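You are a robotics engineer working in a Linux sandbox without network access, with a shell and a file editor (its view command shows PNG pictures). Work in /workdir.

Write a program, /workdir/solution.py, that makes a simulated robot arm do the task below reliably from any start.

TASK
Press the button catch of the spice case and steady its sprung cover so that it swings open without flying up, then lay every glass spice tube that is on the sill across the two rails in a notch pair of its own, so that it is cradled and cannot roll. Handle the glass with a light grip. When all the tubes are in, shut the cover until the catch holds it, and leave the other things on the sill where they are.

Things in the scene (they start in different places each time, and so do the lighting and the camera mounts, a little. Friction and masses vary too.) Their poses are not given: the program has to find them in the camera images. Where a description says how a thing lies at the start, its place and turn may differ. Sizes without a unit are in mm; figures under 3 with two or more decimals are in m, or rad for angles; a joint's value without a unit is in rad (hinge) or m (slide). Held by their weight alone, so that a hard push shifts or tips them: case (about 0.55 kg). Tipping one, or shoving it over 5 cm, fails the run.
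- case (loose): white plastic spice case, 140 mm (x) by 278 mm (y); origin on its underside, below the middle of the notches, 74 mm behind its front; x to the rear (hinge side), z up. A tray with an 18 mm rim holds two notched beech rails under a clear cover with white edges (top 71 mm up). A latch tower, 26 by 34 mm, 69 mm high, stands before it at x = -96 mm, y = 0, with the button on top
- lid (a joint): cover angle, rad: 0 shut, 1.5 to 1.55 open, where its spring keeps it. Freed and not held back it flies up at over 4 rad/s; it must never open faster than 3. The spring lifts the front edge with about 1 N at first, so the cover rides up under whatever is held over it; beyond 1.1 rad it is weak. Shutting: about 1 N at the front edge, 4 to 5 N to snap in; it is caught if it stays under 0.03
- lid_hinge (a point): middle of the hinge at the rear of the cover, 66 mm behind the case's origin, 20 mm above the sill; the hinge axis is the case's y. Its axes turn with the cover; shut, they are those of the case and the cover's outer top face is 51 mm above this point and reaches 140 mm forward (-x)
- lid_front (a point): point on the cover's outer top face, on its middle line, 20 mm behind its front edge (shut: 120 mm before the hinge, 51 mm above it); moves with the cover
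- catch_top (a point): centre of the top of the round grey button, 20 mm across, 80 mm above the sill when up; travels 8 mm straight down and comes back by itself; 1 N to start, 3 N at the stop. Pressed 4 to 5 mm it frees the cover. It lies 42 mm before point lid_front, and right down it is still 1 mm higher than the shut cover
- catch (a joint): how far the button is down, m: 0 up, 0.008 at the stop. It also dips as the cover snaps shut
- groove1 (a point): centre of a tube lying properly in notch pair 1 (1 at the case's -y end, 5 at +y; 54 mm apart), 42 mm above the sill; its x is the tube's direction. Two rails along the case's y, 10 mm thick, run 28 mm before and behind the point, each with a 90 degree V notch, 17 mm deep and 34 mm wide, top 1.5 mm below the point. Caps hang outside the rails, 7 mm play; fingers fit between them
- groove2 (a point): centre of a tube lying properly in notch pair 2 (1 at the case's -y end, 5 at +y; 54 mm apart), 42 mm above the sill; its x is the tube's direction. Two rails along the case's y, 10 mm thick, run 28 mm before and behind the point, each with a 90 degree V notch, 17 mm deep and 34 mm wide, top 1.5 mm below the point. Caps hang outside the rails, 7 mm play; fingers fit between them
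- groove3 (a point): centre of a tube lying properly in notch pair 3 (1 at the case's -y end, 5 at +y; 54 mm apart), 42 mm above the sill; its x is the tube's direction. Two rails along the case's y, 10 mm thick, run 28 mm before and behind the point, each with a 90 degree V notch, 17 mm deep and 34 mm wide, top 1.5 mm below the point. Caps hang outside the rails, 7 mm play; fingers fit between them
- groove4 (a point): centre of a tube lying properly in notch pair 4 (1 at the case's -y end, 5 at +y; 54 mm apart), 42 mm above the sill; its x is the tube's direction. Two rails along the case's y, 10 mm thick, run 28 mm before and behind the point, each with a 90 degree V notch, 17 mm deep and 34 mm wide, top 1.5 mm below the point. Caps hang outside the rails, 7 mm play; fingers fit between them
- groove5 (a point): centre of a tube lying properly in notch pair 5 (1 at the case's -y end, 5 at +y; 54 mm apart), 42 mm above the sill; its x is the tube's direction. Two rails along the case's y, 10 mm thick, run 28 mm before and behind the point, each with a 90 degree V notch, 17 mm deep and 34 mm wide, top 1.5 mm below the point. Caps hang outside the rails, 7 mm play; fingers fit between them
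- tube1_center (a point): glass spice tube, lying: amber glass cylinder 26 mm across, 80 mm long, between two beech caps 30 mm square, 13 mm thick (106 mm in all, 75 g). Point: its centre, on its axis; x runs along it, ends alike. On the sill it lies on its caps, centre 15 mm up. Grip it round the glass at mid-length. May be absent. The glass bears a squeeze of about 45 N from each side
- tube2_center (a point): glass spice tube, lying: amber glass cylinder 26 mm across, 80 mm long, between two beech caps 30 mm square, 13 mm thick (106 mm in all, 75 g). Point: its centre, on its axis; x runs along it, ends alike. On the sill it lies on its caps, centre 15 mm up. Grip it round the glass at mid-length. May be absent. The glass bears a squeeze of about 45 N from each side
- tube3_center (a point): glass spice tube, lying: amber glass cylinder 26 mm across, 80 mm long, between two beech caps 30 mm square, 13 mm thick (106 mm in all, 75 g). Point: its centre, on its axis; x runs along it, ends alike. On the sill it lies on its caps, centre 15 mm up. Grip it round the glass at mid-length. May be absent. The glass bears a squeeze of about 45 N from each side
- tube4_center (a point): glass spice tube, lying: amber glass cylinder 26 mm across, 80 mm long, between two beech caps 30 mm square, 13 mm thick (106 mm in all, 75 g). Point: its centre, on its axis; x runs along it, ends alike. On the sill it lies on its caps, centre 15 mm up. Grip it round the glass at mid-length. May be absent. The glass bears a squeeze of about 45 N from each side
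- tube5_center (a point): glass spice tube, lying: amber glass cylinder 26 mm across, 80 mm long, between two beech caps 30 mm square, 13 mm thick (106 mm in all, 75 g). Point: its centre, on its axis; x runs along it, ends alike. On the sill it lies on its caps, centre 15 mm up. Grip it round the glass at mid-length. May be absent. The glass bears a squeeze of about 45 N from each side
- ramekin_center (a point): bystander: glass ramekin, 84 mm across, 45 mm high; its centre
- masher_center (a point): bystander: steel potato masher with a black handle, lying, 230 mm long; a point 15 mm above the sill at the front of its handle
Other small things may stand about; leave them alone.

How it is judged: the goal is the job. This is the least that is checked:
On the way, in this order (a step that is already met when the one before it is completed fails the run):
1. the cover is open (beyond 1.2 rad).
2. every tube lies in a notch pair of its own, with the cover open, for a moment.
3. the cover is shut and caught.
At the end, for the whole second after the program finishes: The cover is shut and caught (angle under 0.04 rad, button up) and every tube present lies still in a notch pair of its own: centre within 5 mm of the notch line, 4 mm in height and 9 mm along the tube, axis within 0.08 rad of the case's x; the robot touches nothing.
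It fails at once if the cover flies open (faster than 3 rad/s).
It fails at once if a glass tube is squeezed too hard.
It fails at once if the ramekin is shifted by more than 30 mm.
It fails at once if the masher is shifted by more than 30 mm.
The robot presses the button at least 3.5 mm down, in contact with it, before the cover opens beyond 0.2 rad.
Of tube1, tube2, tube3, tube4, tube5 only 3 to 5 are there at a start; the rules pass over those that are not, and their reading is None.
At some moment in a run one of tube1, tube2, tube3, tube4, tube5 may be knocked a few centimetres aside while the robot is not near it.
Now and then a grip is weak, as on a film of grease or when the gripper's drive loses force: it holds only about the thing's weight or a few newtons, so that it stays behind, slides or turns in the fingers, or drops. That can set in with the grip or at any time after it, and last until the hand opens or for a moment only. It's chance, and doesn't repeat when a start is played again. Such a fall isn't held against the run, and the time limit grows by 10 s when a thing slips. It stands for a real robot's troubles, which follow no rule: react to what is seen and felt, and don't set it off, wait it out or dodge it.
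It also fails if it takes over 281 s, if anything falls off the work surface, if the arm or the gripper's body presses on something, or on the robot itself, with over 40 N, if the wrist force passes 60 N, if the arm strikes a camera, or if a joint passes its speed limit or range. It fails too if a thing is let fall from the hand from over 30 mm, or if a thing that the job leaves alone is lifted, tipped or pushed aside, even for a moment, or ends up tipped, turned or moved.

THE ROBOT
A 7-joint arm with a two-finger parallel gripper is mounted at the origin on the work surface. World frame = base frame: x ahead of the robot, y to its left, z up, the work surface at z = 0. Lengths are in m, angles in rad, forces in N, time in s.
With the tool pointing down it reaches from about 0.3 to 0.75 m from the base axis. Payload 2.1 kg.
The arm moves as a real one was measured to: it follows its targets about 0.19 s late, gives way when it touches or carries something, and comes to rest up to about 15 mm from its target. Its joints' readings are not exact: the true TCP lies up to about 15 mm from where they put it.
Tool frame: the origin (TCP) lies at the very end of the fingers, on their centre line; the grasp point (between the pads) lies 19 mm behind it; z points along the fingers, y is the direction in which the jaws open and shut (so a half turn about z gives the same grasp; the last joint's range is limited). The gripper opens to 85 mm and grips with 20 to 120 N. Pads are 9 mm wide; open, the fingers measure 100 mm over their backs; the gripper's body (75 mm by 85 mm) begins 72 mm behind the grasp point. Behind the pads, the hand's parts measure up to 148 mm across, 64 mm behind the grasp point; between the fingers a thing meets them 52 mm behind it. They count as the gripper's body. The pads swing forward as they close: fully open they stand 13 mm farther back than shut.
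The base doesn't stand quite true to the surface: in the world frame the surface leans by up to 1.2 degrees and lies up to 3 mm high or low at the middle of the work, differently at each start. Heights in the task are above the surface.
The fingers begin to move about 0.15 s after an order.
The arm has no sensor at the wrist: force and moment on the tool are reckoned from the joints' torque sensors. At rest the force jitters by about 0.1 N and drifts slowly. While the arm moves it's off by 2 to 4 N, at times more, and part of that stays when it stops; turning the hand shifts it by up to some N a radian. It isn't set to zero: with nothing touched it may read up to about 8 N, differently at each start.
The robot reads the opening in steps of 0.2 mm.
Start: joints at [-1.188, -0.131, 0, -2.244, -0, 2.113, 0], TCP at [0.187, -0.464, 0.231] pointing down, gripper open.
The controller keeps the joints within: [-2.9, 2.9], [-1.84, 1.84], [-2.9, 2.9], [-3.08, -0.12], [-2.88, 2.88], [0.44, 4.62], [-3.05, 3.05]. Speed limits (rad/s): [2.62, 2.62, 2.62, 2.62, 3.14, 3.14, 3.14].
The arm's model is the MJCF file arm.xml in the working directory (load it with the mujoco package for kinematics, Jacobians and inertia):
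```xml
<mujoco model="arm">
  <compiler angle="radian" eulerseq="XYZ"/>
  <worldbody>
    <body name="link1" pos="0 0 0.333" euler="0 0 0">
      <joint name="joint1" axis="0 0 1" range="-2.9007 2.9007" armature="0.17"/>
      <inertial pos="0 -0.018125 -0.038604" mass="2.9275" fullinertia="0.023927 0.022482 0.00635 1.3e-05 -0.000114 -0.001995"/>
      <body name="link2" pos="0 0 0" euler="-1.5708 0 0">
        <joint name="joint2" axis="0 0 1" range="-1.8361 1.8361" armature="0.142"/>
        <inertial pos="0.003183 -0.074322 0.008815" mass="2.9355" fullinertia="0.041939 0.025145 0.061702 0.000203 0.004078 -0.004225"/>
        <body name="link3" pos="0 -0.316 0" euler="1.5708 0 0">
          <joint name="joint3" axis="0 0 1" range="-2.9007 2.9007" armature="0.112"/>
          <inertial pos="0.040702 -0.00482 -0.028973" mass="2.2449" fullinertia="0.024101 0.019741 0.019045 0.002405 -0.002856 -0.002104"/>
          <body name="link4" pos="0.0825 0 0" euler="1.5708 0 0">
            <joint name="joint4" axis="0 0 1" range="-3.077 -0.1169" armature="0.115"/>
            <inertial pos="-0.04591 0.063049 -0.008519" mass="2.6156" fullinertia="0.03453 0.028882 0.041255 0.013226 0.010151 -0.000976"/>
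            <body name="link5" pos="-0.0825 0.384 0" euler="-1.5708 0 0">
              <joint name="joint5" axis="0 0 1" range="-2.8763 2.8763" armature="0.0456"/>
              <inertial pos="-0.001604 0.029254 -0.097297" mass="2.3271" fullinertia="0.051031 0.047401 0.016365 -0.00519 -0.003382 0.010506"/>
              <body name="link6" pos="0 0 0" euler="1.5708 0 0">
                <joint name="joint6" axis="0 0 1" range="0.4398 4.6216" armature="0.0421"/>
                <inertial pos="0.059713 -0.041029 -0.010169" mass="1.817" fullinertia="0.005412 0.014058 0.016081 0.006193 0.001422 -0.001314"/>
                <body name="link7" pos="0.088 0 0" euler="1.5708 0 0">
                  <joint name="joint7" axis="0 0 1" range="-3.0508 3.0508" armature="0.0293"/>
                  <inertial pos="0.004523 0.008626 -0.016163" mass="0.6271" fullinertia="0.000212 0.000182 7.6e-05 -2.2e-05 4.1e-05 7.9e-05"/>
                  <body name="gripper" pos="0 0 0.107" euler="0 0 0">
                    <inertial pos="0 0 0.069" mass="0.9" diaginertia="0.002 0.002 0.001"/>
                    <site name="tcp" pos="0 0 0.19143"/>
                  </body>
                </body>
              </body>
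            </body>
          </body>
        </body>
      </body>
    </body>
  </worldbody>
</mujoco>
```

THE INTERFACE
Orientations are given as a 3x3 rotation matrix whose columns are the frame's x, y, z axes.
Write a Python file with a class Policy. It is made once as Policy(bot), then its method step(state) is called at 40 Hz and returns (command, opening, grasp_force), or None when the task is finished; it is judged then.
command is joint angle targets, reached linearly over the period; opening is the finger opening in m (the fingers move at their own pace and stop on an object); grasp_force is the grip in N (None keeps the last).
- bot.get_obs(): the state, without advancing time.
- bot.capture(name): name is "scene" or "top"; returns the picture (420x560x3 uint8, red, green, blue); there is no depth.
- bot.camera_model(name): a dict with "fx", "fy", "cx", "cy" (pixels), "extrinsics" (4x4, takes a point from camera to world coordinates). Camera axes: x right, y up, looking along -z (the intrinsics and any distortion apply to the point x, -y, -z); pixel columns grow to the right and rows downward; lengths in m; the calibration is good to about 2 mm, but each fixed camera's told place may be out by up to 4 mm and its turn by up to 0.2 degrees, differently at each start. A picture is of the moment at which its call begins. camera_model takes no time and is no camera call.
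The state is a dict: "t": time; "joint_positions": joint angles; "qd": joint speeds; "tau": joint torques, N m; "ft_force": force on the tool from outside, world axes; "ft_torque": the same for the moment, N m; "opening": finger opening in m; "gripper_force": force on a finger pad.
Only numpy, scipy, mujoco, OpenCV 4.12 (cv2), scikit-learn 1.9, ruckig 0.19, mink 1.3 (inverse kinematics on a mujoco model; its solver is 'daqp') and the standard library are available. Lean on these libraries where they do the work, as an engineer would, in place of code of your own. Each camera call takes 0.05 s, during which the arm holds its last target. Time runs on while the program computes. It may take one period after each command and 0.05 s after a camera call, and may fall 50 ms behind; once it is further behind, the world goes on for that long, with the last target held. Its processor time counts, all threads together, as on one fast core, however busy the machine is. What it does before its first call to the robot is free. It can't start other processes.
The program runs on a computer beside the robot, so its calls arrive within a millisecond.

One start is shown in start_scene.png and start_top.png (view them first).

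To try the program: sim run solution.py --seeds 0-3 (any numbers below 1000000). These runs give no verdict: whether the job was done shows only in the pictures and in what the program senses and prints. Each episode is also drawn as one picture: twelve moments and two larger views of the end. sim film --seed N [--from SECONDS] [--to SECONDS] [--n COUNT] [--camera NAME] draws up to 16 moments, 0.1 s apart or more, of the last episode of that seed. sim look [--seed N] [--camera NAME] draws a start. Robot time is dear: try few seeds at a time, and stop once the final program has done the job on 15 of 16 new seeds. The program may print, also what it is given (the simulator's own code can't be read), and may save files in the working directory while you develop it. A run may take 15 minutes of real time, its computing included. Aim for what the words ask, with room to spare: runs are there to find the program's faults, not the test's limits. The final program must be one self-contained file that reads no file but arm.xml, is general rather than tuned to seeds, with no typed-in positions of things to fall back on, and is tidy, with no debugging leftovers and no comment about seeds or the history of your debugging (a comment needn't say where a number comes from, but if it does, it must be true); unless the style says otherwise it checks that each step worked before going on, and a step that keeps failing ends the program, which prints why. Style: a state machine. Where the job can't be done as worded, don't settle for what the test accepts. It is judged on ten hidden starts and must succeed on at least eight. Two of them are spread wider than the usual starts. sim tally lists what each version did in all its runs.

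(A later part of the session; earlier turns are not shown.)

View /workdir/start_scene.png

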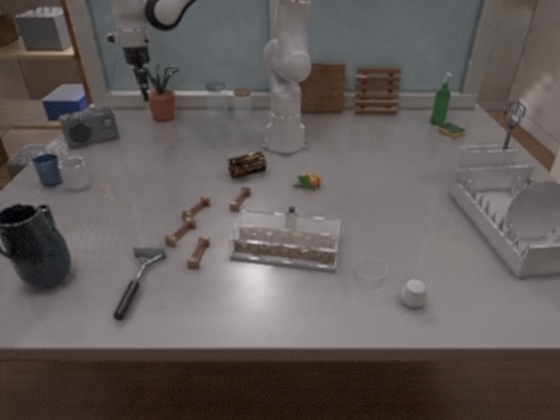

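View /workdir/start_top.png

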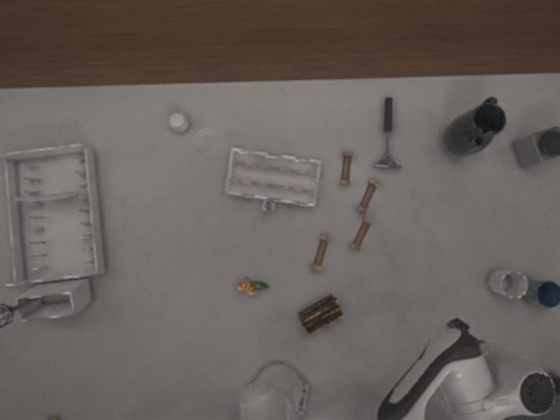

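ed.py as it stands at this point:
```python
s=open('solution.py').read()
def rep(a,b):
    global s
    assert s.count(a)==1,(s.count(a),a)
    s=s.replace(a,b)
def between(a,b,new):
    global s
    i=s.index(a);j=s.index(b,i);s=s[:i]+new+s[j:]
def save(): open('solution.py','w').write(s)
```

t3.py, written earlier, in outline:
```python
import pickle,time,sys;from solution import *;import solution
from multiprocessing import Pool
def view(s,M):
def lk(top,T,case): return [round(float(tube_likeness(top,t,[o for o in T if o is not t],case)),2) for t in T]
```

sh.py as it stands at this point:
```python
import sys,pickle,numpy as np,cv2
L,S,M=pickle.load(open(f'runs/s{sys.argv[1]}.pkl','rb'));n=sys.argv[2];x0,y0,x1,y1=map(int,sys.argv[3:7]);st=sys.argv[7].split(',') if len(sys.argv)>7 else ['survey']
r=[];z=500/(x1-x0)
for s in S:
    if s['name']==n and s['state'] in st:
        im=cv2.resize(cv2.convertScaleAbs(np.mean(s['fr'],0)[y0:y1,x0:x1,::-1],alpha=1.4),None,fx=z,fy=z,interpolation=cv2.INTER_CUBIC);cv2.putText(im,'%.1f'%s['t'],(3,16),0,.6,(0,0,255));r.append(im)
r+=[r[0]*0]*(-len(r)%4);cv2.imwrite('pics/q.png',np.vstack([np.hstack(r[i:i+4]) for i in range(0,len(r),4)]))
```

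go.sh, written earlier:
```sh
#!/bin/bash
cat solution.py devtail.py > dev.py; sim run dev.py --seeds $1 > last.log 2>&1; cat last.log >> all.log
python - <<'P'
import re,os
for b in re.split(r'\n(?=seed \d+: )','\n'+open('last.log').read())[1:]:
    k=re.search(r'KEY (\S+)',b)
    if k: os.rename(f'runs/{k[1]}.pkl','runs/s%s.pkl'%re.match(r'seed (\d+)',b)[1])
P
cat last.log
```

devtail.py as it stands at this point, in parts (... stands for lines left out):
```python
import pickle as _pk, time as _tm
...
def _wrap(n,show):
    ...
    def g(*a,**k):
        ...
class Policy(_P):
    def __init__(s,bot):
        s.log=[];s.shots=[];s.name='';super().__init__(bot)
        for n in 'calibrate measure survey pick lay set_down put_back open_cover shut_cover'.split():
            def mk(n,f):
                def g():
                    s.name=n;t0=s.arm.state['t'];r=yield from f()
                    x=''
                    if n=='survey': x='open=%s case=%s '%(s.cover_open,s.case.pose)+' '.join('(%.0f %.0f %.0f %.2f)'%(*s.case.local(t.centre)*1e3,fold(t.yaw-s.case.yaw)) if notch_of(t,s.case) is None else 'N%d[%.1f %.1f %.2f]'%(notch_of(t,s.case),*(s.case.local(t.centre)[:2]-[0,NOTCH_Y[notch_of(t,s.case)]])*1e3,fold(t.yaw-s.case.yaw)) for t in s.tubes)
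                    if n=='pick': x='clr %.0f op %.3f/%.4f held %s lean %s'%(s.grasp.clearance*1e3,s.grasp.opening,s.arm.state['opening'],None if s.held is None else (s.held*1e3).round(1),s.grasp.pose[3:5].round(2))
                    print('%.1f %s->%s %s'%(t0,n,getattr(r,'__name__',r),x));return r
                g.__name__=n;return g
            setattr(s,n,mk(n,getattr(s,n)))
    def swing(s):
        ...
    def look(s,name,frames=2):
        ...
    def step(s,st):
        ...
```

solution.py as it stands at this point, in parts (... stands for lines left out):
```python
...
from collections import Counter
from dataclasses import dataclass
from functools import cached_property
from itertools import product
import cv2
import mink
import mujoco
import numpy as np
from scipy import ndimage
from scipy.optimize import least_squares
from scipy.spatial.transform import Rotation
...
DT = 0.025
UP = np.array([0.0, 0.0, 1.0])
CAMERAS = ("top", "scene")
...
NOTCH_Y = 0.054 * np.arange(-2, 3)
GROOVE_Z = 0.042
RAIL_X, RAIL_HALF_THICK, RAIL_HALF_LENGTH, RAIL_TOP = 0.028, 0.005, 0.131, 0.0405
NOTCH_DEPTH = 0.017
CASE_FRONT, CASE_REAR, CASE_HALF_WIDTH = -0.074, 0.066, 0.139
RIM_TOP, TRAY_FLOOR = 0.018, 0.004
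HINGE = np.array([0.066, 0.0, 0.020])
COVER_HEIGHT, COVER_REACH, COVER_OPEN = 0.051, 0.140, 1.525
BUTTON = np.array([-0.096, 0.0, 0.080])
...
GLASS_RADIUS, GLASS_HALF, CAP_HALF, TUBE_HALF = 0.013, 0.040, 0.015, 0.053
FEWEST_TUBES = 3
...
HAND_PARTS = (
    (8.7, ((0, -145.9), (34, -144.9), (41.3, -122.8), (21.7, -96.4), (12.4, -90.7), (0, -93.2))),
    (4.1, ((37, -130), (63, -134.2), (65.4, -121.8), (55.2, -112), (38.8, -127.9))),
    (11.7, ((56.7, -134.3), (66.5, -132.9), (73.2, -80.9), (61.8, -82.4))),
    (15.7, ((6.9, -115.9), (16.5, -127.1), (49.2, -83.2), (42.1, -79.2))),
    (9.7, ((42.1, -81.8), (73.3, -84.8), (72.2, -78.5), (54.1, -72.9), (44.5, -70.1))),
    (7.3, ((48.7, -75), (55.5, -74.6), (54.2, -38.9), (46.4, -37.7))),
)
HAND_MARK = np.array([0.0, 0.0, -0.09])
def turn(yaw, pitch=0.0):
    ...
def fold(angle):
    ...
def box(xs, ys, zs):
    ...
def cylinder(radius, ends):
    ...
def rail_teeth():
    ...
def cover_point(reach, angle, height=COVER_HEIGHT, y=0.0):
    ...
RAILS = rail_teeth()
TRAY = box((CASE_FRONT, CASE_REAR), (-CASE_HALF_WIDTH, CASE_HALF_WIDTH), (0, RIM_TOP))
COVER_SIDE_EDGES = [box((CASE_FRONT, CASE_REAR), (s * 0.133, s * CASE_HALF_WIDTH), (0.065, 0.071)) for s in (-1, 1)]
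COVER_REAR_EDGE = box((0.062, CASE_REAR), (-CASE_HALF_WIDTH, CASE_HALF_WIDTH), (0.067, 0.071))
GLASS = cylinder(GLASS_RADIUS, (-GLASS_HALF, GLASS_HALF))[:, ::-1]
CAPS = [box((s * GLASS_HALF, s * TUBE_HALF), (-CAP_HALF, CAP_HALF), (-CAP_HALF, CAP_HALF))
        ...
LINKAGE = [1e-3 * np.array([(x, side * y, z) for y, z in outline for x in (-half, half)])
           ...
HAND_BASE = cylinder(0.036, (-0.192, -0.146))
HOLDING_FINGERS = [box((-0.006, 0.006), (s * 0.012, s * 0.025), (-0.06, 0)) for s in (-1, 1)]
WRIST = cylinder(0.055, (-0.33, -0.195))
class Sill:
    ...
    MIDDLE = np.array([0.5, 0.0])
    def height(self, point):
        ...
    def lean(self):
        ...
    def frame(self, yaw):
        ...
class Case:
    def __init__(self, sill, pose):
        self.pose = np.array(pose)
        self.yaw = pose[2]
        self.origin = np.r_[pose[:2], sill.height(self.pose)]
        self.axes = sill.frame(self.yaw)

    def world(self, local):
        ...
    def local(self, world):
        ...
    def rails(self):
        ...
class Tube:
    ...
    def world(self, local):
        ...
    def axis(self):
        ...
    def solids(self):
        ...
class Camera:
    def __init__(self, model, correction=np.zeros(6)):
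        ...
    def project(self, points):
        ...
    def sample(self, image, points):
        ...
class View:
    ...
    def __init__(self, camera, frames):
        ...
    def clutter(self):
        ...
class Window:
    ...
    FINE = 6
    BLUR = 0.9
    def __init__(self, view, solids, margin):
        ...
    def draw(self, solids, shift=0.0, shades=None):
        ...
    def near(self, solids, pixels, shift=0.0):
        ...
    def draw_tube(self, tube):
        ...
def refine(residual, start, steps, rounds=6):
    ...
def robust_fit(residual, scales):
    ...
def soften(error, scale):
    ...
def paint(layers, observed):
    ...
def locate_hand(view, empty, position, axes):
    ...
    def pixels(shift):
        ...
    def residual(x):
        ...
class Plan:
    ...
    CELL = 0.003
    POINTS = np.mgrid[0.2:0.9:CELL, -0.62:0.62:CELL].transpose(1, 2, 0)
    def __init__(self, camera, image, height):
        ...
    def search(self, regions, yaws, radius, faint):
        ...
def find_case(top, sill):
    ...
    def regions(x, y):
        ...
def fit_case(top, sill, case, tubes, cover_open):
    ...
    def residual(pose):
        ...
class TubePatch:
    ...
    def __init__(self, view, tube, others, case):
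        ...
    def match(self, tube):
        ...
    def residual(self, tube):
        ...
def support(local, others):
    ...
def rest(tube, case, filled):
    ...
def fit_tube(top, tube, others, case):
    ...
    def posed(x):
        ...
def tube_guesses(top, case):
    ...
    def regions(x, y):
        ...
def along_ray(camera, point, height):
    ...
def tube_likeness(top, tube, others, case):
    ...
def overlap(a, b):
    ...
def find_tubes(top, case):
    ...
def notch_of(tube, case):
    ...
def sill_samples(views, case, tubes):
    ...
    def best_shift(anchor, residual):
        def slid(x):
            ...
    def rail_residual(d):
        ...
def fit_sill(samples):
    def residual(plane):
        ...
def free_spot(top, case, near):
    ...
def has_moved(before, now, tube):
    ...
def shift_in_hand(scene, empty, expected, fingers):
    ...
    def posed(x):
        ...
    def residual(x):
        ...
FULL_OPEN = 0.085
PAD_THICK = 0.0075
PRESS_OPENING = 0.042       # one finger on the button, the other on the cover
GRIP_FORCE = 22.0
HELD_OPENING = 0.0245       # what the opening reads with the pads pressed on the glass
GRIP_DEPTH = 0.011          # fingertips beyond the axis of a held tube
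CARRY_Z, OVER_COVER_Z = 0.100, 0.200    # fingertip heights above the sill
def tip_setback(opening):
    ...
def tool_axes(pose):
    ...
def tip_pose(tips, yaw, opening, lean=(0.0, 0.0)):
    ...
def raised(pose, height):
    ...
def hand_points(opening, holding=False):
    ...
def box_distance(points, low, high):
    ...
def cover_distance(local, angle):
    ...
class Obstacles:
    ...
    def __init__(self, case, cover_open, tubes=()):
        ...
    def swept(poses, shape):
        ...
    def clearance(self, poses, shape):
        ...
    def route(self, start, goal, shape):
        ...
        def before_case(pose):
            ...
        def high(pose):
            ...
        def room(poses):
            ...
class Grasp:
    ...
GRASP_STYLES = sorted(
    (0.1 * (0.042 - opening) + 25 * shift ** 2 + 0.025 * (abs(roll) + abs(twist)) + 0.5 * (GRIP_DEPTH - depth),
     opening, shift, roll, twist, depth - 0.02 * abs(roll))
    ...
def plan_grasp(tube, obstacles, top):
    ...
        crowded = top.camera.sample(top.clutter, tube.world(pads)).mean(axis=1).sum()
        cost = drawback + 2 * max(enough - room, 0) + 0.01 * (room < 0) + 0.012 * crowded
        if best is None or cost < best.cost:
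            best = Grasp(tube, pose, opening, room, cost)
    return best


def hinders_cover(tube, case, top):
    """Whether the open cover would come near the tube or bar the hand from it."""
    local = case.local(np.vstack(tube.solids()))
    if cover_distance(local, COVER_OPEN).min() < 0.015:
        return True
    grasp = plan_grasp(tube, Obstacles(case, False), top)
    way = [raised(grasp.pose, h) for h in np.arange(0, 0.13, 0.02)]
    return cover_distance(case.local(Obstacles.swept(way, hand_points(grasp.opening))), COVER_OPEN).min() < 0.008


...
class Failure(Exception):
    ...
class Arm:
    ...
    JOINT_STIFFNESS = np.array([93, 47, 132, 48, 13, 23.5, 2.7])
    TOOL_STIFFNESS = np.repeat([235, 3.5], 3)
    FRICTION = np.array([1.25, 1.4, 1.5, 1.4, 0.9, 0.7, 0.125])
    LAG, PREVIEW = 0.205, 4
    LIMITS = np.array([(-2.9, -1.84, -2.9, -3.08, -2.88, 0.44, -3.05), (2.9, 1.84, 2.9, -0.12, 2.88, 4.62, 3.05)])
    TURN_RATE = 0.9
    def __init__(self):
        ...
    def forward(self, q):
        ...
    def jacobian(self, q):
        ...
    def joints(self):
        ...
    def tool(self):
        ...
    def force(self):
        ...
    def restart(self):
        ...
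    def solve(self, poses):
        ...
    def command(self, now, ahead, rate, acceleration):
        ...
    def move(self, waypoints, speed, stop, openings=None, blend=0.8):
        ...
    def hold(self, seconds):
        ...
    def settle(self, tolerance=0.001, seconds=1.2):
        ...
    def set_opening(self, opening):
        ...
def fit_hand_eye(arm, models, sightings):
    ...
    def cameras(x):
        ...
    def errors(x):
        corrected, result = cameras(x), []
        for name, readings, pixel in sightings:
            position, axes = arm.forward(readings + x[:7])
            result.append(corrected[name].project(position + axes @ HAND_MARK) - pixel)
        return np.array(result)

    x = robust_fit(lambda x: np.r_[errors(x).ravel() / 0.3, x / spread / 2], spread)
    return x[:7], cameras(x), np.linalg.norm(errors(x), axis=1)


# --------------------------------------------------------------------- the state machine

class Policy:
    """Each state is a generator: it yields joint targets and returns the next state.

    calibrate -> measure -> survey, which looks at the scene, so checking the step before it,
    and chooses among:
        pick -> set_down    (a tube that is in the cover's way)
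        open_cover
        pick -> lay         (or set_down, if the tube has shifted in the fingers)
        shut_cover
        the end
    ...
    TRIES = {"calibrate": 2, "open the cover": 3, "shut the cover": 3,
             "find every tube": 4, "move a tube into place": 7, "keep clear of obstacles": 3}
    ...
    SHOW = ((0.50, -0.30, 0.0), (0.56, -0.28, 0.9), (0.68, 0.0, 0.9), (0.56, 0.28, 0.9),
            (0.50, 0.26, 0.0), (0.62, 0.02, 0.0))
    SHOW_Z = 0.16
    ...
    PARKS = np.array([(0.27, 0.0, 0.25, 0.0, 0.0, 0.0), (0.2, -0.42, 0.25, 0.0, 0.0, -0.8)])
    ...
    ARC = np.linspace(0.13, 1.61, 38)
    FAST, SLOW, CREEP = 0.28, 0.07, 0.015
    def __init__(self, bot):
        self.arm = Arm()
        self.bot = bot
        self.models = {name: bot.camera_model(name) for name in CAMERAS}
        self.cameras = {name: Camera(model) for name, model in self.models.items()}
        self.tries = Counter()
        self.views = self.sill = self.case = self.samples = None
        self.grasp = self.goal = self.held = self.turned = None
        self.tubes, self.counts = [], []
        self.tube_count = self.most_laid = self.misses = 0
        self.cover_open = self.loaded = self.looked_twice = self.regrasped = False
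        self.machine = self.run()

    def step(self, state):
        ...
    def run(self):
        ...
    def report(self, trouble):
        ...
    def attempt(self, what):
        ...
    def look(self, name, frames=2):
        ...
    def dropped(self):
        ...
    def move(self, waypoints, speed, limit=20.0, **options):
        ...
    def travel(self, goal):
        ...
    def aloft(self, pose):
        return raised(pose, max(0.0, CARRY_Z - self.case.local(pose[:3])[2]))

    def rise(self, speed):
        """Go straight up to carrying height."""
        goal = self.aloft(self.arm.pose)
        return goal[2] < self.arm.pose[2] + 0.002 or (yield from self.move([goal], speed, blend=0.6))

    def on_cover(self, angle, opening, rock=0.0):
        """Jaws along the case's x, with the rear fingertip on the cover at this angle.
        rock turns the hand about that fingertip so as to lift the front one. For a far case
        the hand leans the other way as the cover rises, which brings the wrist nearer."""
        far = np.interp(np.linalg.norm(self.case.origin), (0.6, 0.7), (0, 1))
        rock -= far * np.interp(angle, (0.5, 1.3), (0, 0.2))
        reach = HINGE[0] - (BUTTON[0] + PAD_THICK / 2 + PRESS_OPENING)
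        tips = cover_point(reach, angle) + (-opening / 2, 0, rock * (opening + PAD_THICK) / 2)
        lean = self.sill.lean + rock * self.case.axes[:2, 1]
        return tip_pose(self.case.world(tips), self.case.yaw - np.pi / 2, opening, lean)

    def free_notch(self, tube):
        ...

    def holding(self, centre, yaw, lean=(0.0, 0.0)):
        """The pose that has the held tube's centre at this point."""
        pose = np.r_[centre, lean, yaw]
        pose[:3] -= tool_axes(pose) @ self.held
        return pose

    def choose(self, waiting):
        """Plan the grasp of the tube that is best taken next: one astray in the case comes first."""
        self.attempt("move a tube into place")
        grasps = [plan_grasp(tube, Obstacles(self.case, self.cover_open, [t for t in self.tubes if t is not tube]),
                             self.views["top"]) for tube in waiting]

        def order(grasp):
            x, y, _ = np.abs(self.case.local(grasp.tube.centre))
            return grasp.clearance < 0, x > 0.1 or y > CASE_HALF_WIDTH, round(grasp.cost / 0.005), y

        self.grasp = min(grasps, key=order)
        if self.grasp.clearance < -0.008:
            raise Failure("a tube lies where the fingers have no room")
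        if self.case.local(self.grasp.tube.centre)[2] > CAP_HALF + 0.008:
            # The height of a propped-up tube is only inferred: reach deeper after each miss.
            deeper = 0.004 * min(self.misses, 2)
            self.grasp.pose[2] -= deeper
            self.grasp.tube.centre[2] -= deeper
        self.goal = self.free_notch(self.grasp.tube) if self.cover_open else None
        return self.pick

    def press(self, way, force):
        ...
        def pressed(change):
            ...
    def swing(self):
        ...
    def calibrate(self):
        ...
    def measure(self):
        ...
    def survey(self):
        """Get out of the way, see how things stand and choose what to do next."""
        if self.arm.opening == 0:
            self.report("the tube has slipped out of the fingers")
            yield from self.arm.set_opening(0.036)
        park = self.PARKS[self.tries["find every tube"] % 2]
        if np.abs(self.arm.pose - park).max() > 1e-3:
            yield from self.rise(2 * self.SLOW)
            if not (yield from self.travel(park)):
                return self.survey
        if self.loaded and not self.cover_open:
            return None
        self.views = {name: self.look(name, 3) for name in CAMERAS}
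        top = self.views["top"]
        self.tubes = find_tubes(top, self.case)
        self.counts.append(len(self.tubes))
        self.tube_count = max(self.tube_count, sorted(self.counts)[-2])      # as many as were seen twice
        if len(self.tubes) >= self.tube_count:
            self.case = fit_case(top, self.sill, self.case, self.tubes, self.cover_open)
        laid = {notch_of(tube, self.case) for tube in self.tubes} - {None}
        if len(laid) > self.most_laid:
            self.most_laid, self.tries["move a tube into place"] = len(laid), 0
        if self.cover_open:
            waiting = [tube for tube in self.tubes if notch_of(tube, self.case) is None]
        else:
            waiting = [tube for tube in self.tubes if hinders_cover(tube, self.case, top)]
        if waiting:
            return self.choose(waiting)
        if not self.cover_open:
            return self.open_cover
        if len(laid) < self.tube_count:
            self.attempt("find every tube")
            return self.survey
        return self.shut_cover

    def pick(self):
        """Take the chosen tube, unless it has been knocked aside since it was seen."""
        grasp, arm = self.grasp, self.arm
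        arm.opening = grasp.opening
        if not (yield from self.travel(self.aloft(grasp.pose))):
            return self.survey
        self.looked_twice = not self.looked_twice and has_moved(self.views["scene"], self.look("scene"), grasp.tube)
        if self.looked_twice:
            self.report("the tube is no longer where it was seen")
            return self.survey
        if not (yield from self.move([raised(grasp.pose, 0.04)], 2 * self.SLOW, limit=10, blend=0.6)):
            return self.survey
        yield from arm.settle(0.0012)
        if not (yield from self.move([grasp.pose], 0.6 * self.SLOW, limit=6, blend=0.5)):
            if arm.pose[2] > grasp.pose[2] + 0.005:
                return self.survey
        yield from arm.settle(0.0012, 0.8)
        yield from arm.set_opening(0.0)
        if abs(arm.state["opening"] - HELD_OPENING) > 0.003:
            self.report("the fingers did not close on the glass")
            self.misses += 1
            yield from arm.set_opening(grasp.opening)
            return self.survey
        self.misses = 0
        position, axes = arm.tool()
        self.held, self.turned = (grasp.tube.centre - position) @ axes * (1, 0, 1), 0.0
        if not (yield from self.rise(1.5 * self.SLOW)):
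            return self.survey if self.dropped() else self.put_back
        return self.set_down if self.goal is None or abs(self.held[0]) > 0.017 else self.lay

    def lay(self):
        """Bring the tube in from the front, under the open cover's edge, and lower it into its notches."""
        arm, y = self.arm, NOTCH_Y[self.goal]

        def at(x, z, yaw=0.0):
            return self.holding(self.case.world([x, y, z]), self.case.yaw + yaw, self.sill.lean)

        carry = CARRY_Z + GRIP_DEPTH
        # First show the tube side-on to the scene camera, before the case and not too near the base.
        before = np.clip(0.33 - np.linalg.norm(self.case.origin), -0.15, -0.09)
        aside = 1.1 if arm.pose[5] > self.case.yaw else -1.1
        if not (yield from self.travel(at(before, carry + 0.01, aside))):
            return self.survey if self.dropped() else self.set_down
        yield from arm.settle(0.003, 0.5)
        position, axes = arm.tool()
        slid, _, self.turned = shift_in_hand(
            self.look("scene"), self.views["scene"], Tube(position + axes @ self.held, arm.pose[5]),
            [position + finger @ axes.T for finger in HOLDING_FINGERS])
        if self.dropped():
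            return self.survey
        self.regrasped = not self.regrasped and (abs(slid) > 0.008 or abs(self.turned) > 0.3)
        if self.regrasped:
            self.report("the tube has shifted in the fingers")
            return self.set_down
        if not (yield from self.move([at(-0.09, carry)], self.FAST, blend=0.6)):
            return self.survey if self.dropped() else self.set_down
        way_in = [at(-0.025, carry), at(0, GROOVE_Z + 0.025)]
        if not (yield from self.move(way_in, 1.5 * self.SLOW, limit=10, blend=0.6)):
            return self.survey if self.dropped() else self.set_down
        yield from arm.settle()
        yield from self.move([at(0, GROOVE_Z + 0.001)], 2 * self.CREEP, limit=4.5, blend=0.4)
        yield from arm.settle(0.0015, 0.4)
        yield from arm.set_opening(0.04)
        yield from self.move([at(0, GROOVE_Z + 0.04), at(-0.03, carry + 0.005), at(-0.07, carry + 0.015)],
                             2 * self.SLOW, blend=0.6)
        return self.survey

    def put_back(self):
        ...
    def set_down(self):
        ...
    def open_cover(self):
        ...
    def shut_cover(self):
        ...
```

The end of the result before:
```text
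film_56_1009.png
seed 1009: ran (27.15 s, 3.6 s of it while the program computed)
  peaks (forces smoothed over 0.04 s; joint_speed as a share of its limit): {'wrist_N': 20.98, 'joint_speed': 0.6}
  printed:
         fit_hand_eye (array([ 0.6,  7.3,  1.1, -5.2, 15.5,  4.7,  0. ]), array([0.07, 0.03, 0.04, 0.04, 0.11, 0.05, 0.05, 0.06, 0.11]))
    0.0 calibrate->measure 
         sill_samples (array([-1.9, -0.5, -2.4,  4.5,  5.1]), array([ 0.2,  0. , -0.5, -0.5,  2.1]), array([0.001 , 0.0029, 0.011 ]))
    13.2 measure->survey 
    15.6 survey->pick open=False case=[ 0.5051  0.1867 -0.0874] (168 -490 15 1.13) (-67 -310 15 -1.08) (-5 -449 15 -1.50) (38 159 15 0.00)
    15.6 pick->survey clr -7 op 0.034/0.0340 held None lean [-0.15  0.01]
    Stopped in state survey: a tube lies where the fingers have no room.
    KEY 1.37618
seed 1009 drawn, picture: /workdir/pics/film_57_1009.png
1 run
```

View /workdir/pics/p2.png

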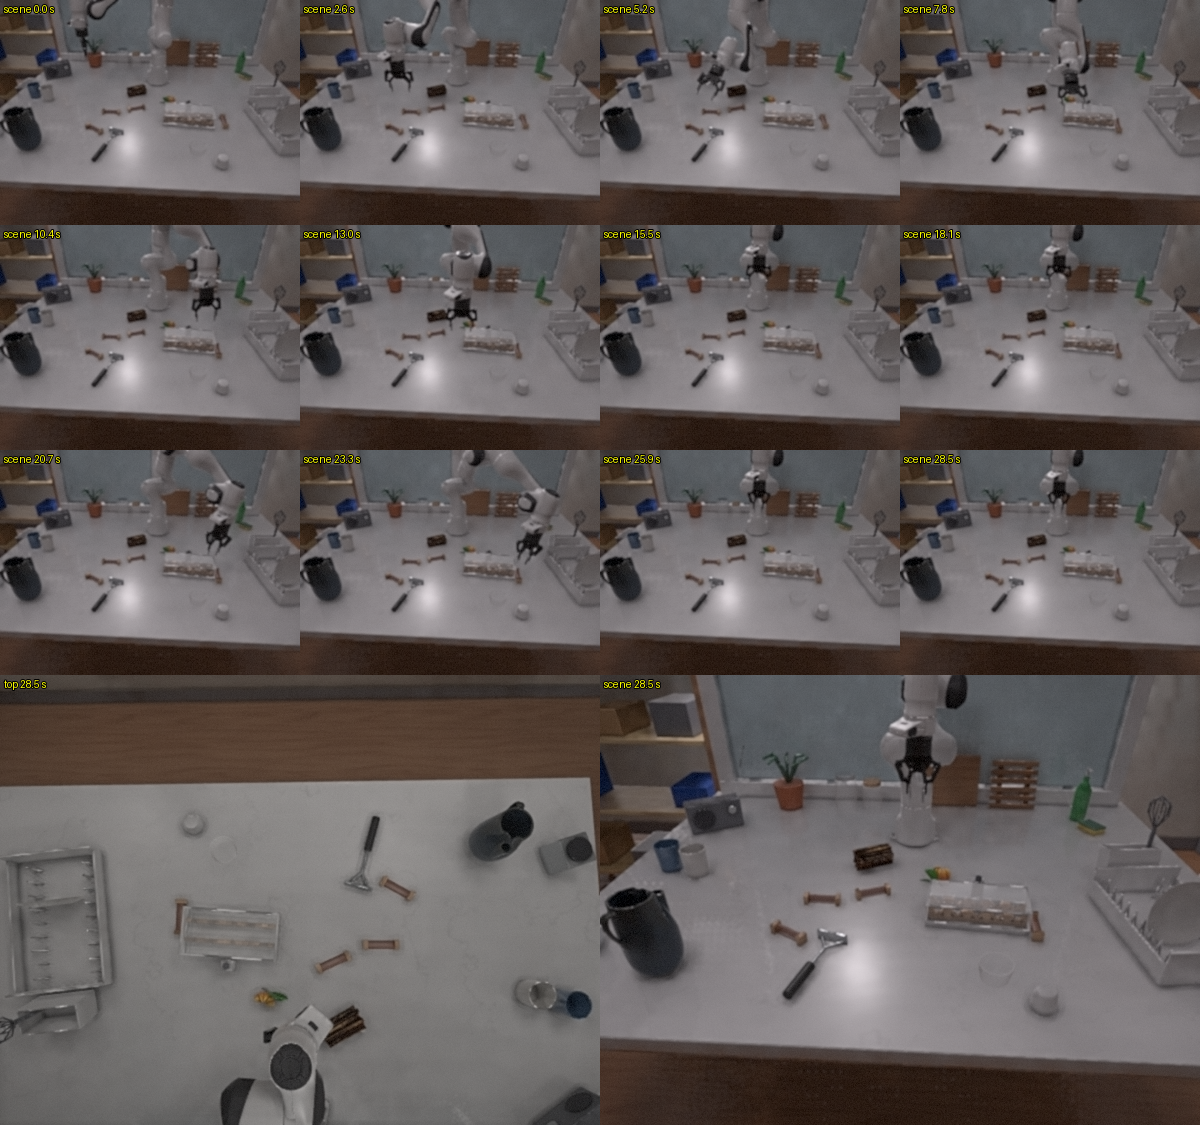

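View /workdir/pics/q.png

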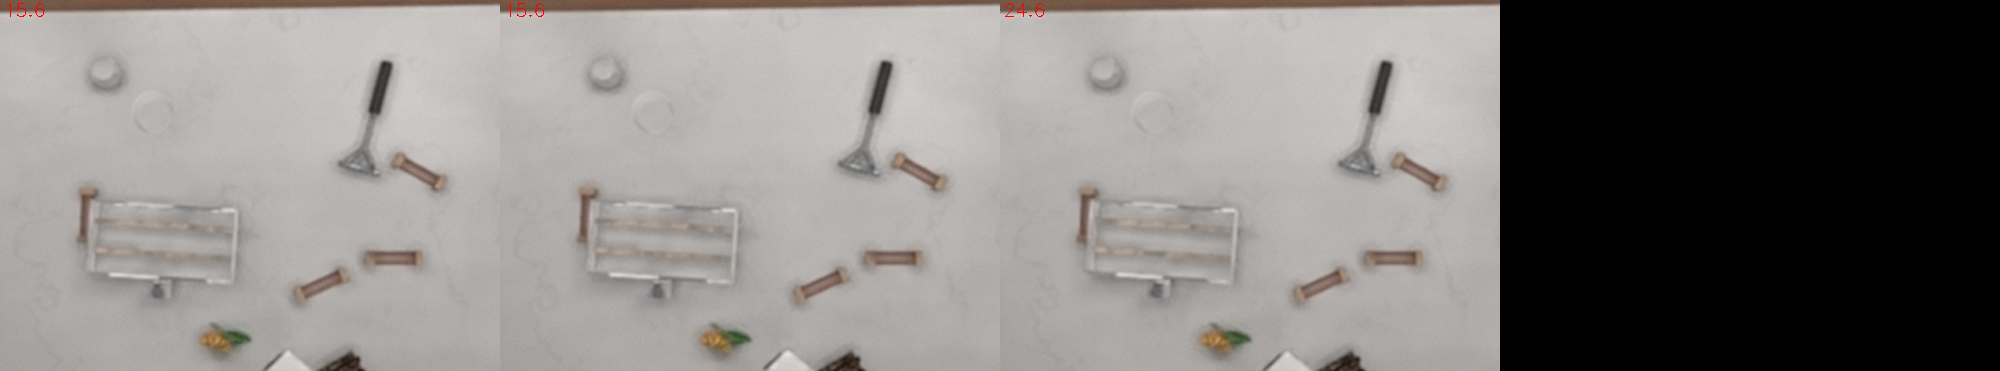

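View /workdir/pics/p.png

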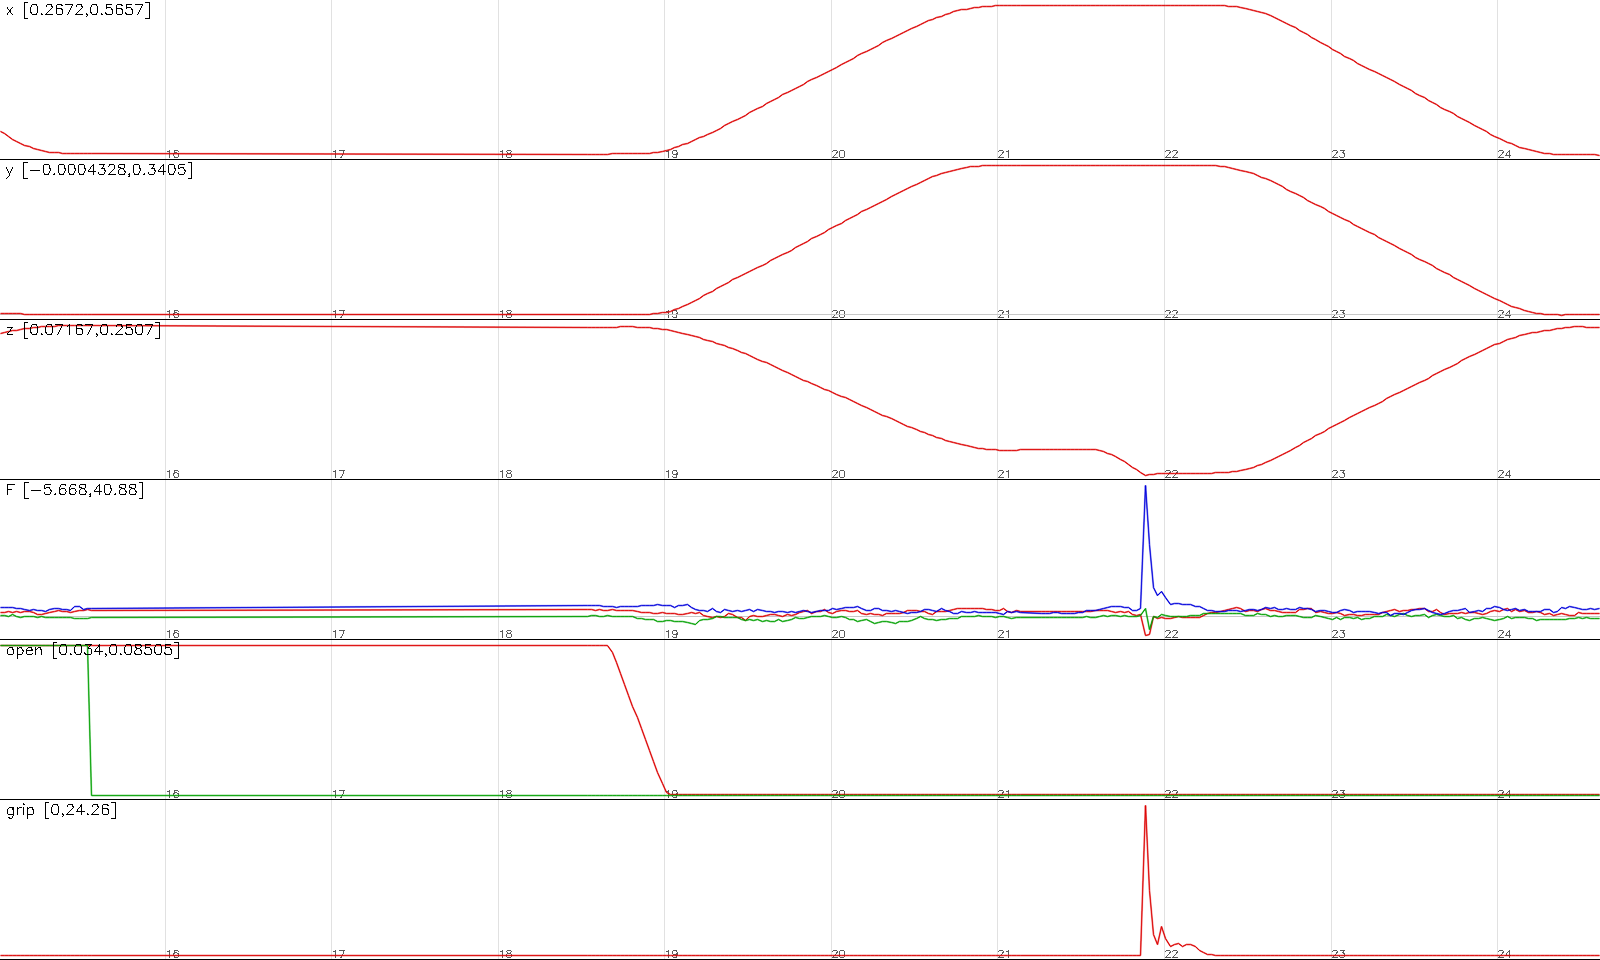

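```bash
cd /workdir; cp solution.py v12.py; cat > e10.py <<'E'
from ed import *
rep('''def hinders_cover(''','''def plan_nudge(tube, obstacles, top):
    """First and last pose of a push with shut fingers on one end of a tube, which slides it
    lengthwise over bare sill to where it can be gripped; or None."""
    case = obstacles.case
    yaw = case.yaw + fold(tube.yaw + np.pi / 2 - case.yaw)
    pushes = []
    for sign in (-1, 1):
        ahead, aside = sign * case.sill.frame(tube.yaw)[:, :2].T
        for distance in np.arange(0.04, 0.2, 0.015):
            moved = Tube(tube.centre + distance * ahead, tube.yaw)
            grip = tip_pose(moved.centre - GRIP_DEPTH * UP, tube.yaw, 0.042)
            if obstacles.clearance([grip], hand_points(0.042)) > 0.008:
                break
        else:
            continue
        lane = np.arange(TUBE_HALF + 0.008, TUBE_HALF + distance + 0.02, 0.005)
        if obstacles.clearance([np.r_[tube.centre, 0, 0, 0]], np.outer(lane, ahead)) < 0.008:
            continue
        landing = -TUBE_HALF - np.array([0.01, 0.016, 0.022])
        ground = tube.centre + np.r_[landing, lane][:, None, None] * ahead + np.outer((-0.01, 0, 0.01), aside)
        crowded = top.camera.sample(top.clutter, ground).mean(axis=1).max()
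        rearward = max(case.local(moved.centre)[0], 0)
        for lean, offset in product((0.0, -0.25, 0.25), (0.0, -0.005, 0.005)):
            tips = tube.centre - (TUBE_HALF + PAD_THICK + 0.009) * ahead + offset * aside - 0.004 * UP
            first = tip_pose(tips, yaw, 0.0, lean * ahead[:2])
            last = first + np.r_[(distance + 0.009) * ahead, 0, 0, 0]
            way = [raised(pose, h) for pose in (first, last) for h in np.arange(0, 0.1, 0.02)]
            room = obstacles.clearance([*way, *np.linspace(first, last, 10)], hand_points(0.0))
            if room > 0:
                cost = distance + 0.3 * crowded + 2 * rearward + 0.05 * abs(lean) + abs(offset) - 8 * min(room, 0.01)
                pushes.append((cost, first, last))
    return min(pushes, key=lambda push: push[0])[1:] if pushes else None


def hinders_cover(''')
rep("        self.pose = np.array(pose)\n","        self.sill, self.pose = sill, np.array(pose)\n")
rep('''        grasps = [plan_grasp(tube, Obstacles(self.case, self.cover_open, [t for t in self.tubes if t is not tube]),
                             self.views["top"]) for tube in waiting]
''','''        grasps = [plan_grasp(tube, self.around(tube), self.views["top"]) for tube in waiting]
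''')
rep('''    def choose(self''','''    def around(self, tube):
        return Obstacles(self.case, self.cover_open, [other for other in self.tubes if other is not tube])

    def choose(self''')
rep("return grasp.clearance < 0, x","return grasp.clearance < 0.002, x")
rep('''        if self.grasp.clearance < -0.008:
            raise Failure("a tube lies where the fingers have no room")
        if self.case.local(self.grasp.tube.centre)[2] > CAP_HALF + 0.008:
''','''        tube = self.grasp.tube
        on_sill = self.case.local(tube.centre)[2] < CAP_HALF + 0.002
        if on_sill and (self.grasp.clearance < 0.002 + 0.006 * self.misses or self.misses >= 2):
            self.push = plan_nudge(tube, self.around(tube), self.views["top"])
            if self.push is not None:
                return self.nudge
        if self.grasp.clearance < -0.008:
            raise Failure("a tube lies where the fingers have no room")
        if self.case.local(tube.centre)[2] > CAP_HALF + 0.008:
''')
rep("self.grasp.tube.centre[2] -= deeper","tube.centre[2] -= deeper")
rep("self.free_notch(self.grasp.tube)","self.free_notch(tube)")
rep("self.grasp = self.goal =","self.grasp = self.push = self.goal =")
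rep('''        if not (yield from self.move([raised(grasp.pose, 0.04)], 2 * self.SLOW, limit=10, blend=0.6)):
            return self.survey
        yield from arm.settle(0.0012)
        if not (yield from self.move([grasp.pose], 0.6 * self.SLOW, limit=6, blend=0.5)):
            if arm.pose[2] > grasp.pose[2] + 0.005:
                return self.survey
''','''        if not (yield from self.reach_down(grasp.pose, tight=grasp.clearance < 0.012)):
            self.report("the fingers met something beside the tube")
            self.misses += 1
            return self.survey
''')
rep('''    def on_cover(self''','''    def reach_down(self, pose, tight):
        """Lower the fingers to a pose, the last part slowly. Returns whether they got there, or nearly."""
        if not tight and not (yield from self.move([raised(pose, 0.04)], 2 * self.SLOW, limit=10, blend=0.6)):
            return False
        yield from self.arm.settle(0.0012)
        yield from self.move([pose], 0.6 * self.SLOW, limit=6, blend=0.5)
        return self.arm.pose[2] < pose[2] + 0.005

    def on_cover(self''')
rep('''    def lay(self):''','''    def nudge(self):
        """Push a tube that lies too close to something to be gripped out into the clear."""
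        self.report("a tube has to be pushed into the clear")
        first, last = self.push
        self.arm.opening, self.misses = 0.001, 0
        if (yield from self.travel(self.aloft(first))) and (yield from self.reach_down(first, tight=True)):
            yield from self.arm.settle(0.002, 0.4)
            yield from self.move([last], 0.6 * self.SLOW, limit=7, blend=0.5)
            back = (first - last) * 0.004 / np.linalg.norm(first - last)
            yield from self.move([self.arm.pose + back], self.SLOW, blend=0.4)
        return self.survey

    def lay(self):''')
rep("        shut_cover\n        the end","        nudge               (a tube with no room for the fingers)\n        shut_cover\n        the end")
save()
E
python e10.py; sed -i 's/pick lay set_down/pick nudge lay set_down/' devtail.py; cat > t8.py <<'E'
from t3 import *
L,S,M=pickle.load(open('runs/s1009.pkl','rb'));s=[x for x in S if x['name']=='top' and x['state']=='survey'][0];top=view(s,M);case=Case(Sill(s['case'][0]),s['case'][1])
def T(x,y,a): return Tube(case.world([x,y,.015]),case.yaw+a)
for name,t,o in[('seen',T(.038,.159,0),[]),('side',T(.038,.154,0),[]),('side0',T(-.02,-.154,0),[]),('side rear',T(.08,.155,0),[]),('front',T(-.089,.09,1.57),[]),('front2',T(-.089,-.075,1.57),[]),('rear',T(.083,.1,1.57),[]),('tower',T(-.125,0,1.57),[]),('pair',T(0,-.25,.4),[T(-.012,-.222,.4)]),('angled',T(0,.165,.2),[])]:
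    for op in(False,True):
        ob=Obstacles(case,op,o);t0=time.time();g=plan_grasp(t,ob,top);p=plan_nudge(t,ob,top)
        print(name,op,'clr %.0f'%(g.clearance*1e3),hinders_cover(t,case,top),None if p is None else (case.local(p[0][:3])*1e3,case.local(p[1][:3])*1e3,p[0][3:5]*10),'%.1fs'%(time.time()-t0))
E
OMP_NUM_THREADS=1 python t8.py; ./go.sh 1009 | grep -v "shift_in\|fit_hand"; python sh.py 1009 top 110 120 300 320 survey
```

View /workdir/pics/q.png

```text
seen False clr -7 True (array([-31.5, 164. ,  11. ]), array([ 32.5, 164. ,  11. ]), array([ 0., -0.])) 0.3s
seen True clr 0 True (array([-31.5, 159. ,  11. ]), array([ 92.5, 159. ,  11. ]), array([-2.5,  0.2])) 0.3s
side False clr -12 True (array([-31.5, 154. ,  11. ]), array([ 32.5, 154. ,  11. ]), array([-2.5,  0.2])) 0.4s
side True clr 2 True (array([-31.5, 154. ,  11. ]), array([107.5, 154. ,  11. ]), array([-2.5,  0.2])) 0.2s
side0 False clr -12 False (array([  49.5, -154. ,   11. ]), array([ -44.5, -154. ,   11. ]), array([ 2.5, -0.2])) 0.6s
side0 True clr 29 False (array([  49.5, -154. ,   11. ]), array([ -29.5, -154. ,   11. ]), array([ 2.5, -0.2])) 0.4s
side rear False clr 5 True (array([ 10.5, 155. ,  11. ]), array([ 59.5, 155. ,  11. ]), array([-2.5,  0.2])) 0.1s
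side rear True clr -1 True (array([ 10.5, 155. ,  11. ]), array([104.5, 155. ,  11. ]), array([-2.5,  0.2])) 0.3s
front False clr -12 False None 0.5s
front True clr 66 False (array([-89. , 159.5,  11. ]), array([-89. , 110.5,  11. ]), array([-0., -0.])) 0.4s
front2 False clr -12 False None 0.6s
front2 True clr 51 False None 0.3s
rear False clr -10 True (array([82.9, 30.5, 11. ]), array([ 83. , 109.5,  11. ]), array([0.2, 2.5])) 0.3s
rear True clr -6 True None 0.3s
tower False clr 6 False (array([-124.9,   69.5,   11. ]), array([-125.1, -114.5,   11. ]), array([-0.2, -2.5])) 0.5s
tower True clr 8 False (array([-124.9,   69.5,   11. ]), array([-125. ,   20.5,   11. ]), array([-0.2, -2.5])) 0.6s
pair False clr -9 False (array([ -64. , -277.1,   11. ]), array([   8.7, -246.3,   11. ]), array([0., 0.])) 0.4s
pair True clr -9 False (array([ -64. , -277.1,   11. ]), array([   8.7, -246.3,   11. ]), array([0., 0.])) 0.3s
angled False clr 1 False (array([ 68.1, 178.8,  11. ]), array([-53.4, 154.1,  11. ]), array([-2.5, -0.3])) 0.5s
angled True clr 2 False (array([ 68.1, 178.8,  11. ]), array([  5.4, 166. ,  11. ]), array([-2.5, -0.3])) 0.4s
seed 1009: ran (178.88 s, 6.48 s of it while the program computed)
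  peaks (forces smoothed over 0.04 s; joint_speed as a share of its limit): {'wrist_N': 14.05, 'joint_speed': 0.6}
  printed:
    0.0 calibrate->measure 
         sill_samples (array([-1.9, -0.6, -2.4,  5.2,  5.3]), array([ 0.2, -0.1, -0.4, -0.5,  1.7]), array([0.0013, 0.0038, 0.0122]))
    13.0 measure->survey 
    15.4 survey->nudge open=False case=[ 0.5051  0.1865 -0.0875] (168 -490 15 1.13) (-67 -309 15 -1.08) (-5 -449 15 -1.50) (38 159 15 0.00)
    At 15 s a tube has to be pushed into the clear.
    15.4 nudge->survey 
    27.7 survey->pick open=False case=[ 0.5051  0.1862 -0.0874] (168 -489 15 1.13) (-67 -309 15 -1.08) (-5 -449 15 -1.50) (94 154 15 -0.05)
    31.9 pick->set_down clr 9 op 0.042/0.0242 held [  0.4   0.  -10.9] lean [0. 0.]
    41.3 set_down->survey 
    46.4 survey->open_cover open=False case=[ 0.5051  0.1859 -0.0875] (168 -489 15 1.13) (-67 -309 15 -1.08) (-17 254 15 0.01) (-5 -448 15 -1.50)
         before swing [ 0.3 -0.   0.7]
         pad min per .5s [1.38 0.61 0.71 0.87 0.44 0.28 0.24 0.08 0.   0.  ]
    50.6 open_cover->survey 
    65.3 survey->pick open=True case=[ 0.505   0.185  -0.0896] (169 -488 15 1.13) (-66 -308 15 -1.07) (-17 255 15 0.02) (-4 -447 15 -1.50)
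    68.1 pick->lay clr 76 op 0.042/0.0242 held [  0.2   0.  -11. ] lean [0. 0.]
    76.8 lay->survey 
    87.6 survey->pick open=True case=[ 0.505   0.1854 -0.0889] (169 -488 15 1.13) (-66 -308 15 -1.07) (-5 -448 15 -1.50) N4[0.2 -0.1 -0.00]
    89.8 pick->lay clr 95 op 0.042/0.0242 held [ -0.3   0.  -10.8] lean [0. 0.]
    99.1 lay->survey 
    109.4 survey->pick open=True case=[ 0.5049  0.1852 -0.09  ] (170 -488 15 1.13) (-4 -448 15 -1.50) N4[0.0 0.3 0.00] N0[-0.3 0.2 0.00]
    111.1 pick->lay clr 114 op 0.042/0.0242 held [ -0.1   0.  -10.9] lean [ 0. -0.]
    120.8 lay->survey 
    132.2 survey->pick open=True case=[ 0.5049  0.1851 -0.0888] (169 -488 15 1.13) N4[0.1 0.3 -0.00] N0[-0.3 0.4 -0.00] N1[-0.2 0.2 0.00]
    134.1 pick->lay clr 300 op 0.042/0.0242 held [  0.2  -0.  -10.4] lean [0. 0.]
    142.8 lay->survey 
    154.5 survey->shut_cover open=True case=[ 0.505   0.1851 -0.089 ] N4[0.1 0.4 -0.00] N2[-1.2 0.0 0.01] N1[-0.5 0.5 0.00] N0[-0.3 0.4 -0.00]
         before swing [ 1.3  1.1 -0.4]
         pad min per .5s [0. 0. 0. 0. 0. 0. 0. 0. 0. 0.]
    156.5 shut_cover->survey 
    174.8 survey->None open=False case=[ 0.505   0.1851 -0.089 ] N4[0.1 0.4 -0.00] N2[-1.2 0.0 0.01] N1[-0.5 0.5 0.00] N0[-0.3 0.4 -0.00]
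    Done: 4 tubes lie in their notches and the cover is shut.
    KEY 1.37618
seed 1009 drawn, picture: /workdir/pics/film_58_1009.png
1 run
```

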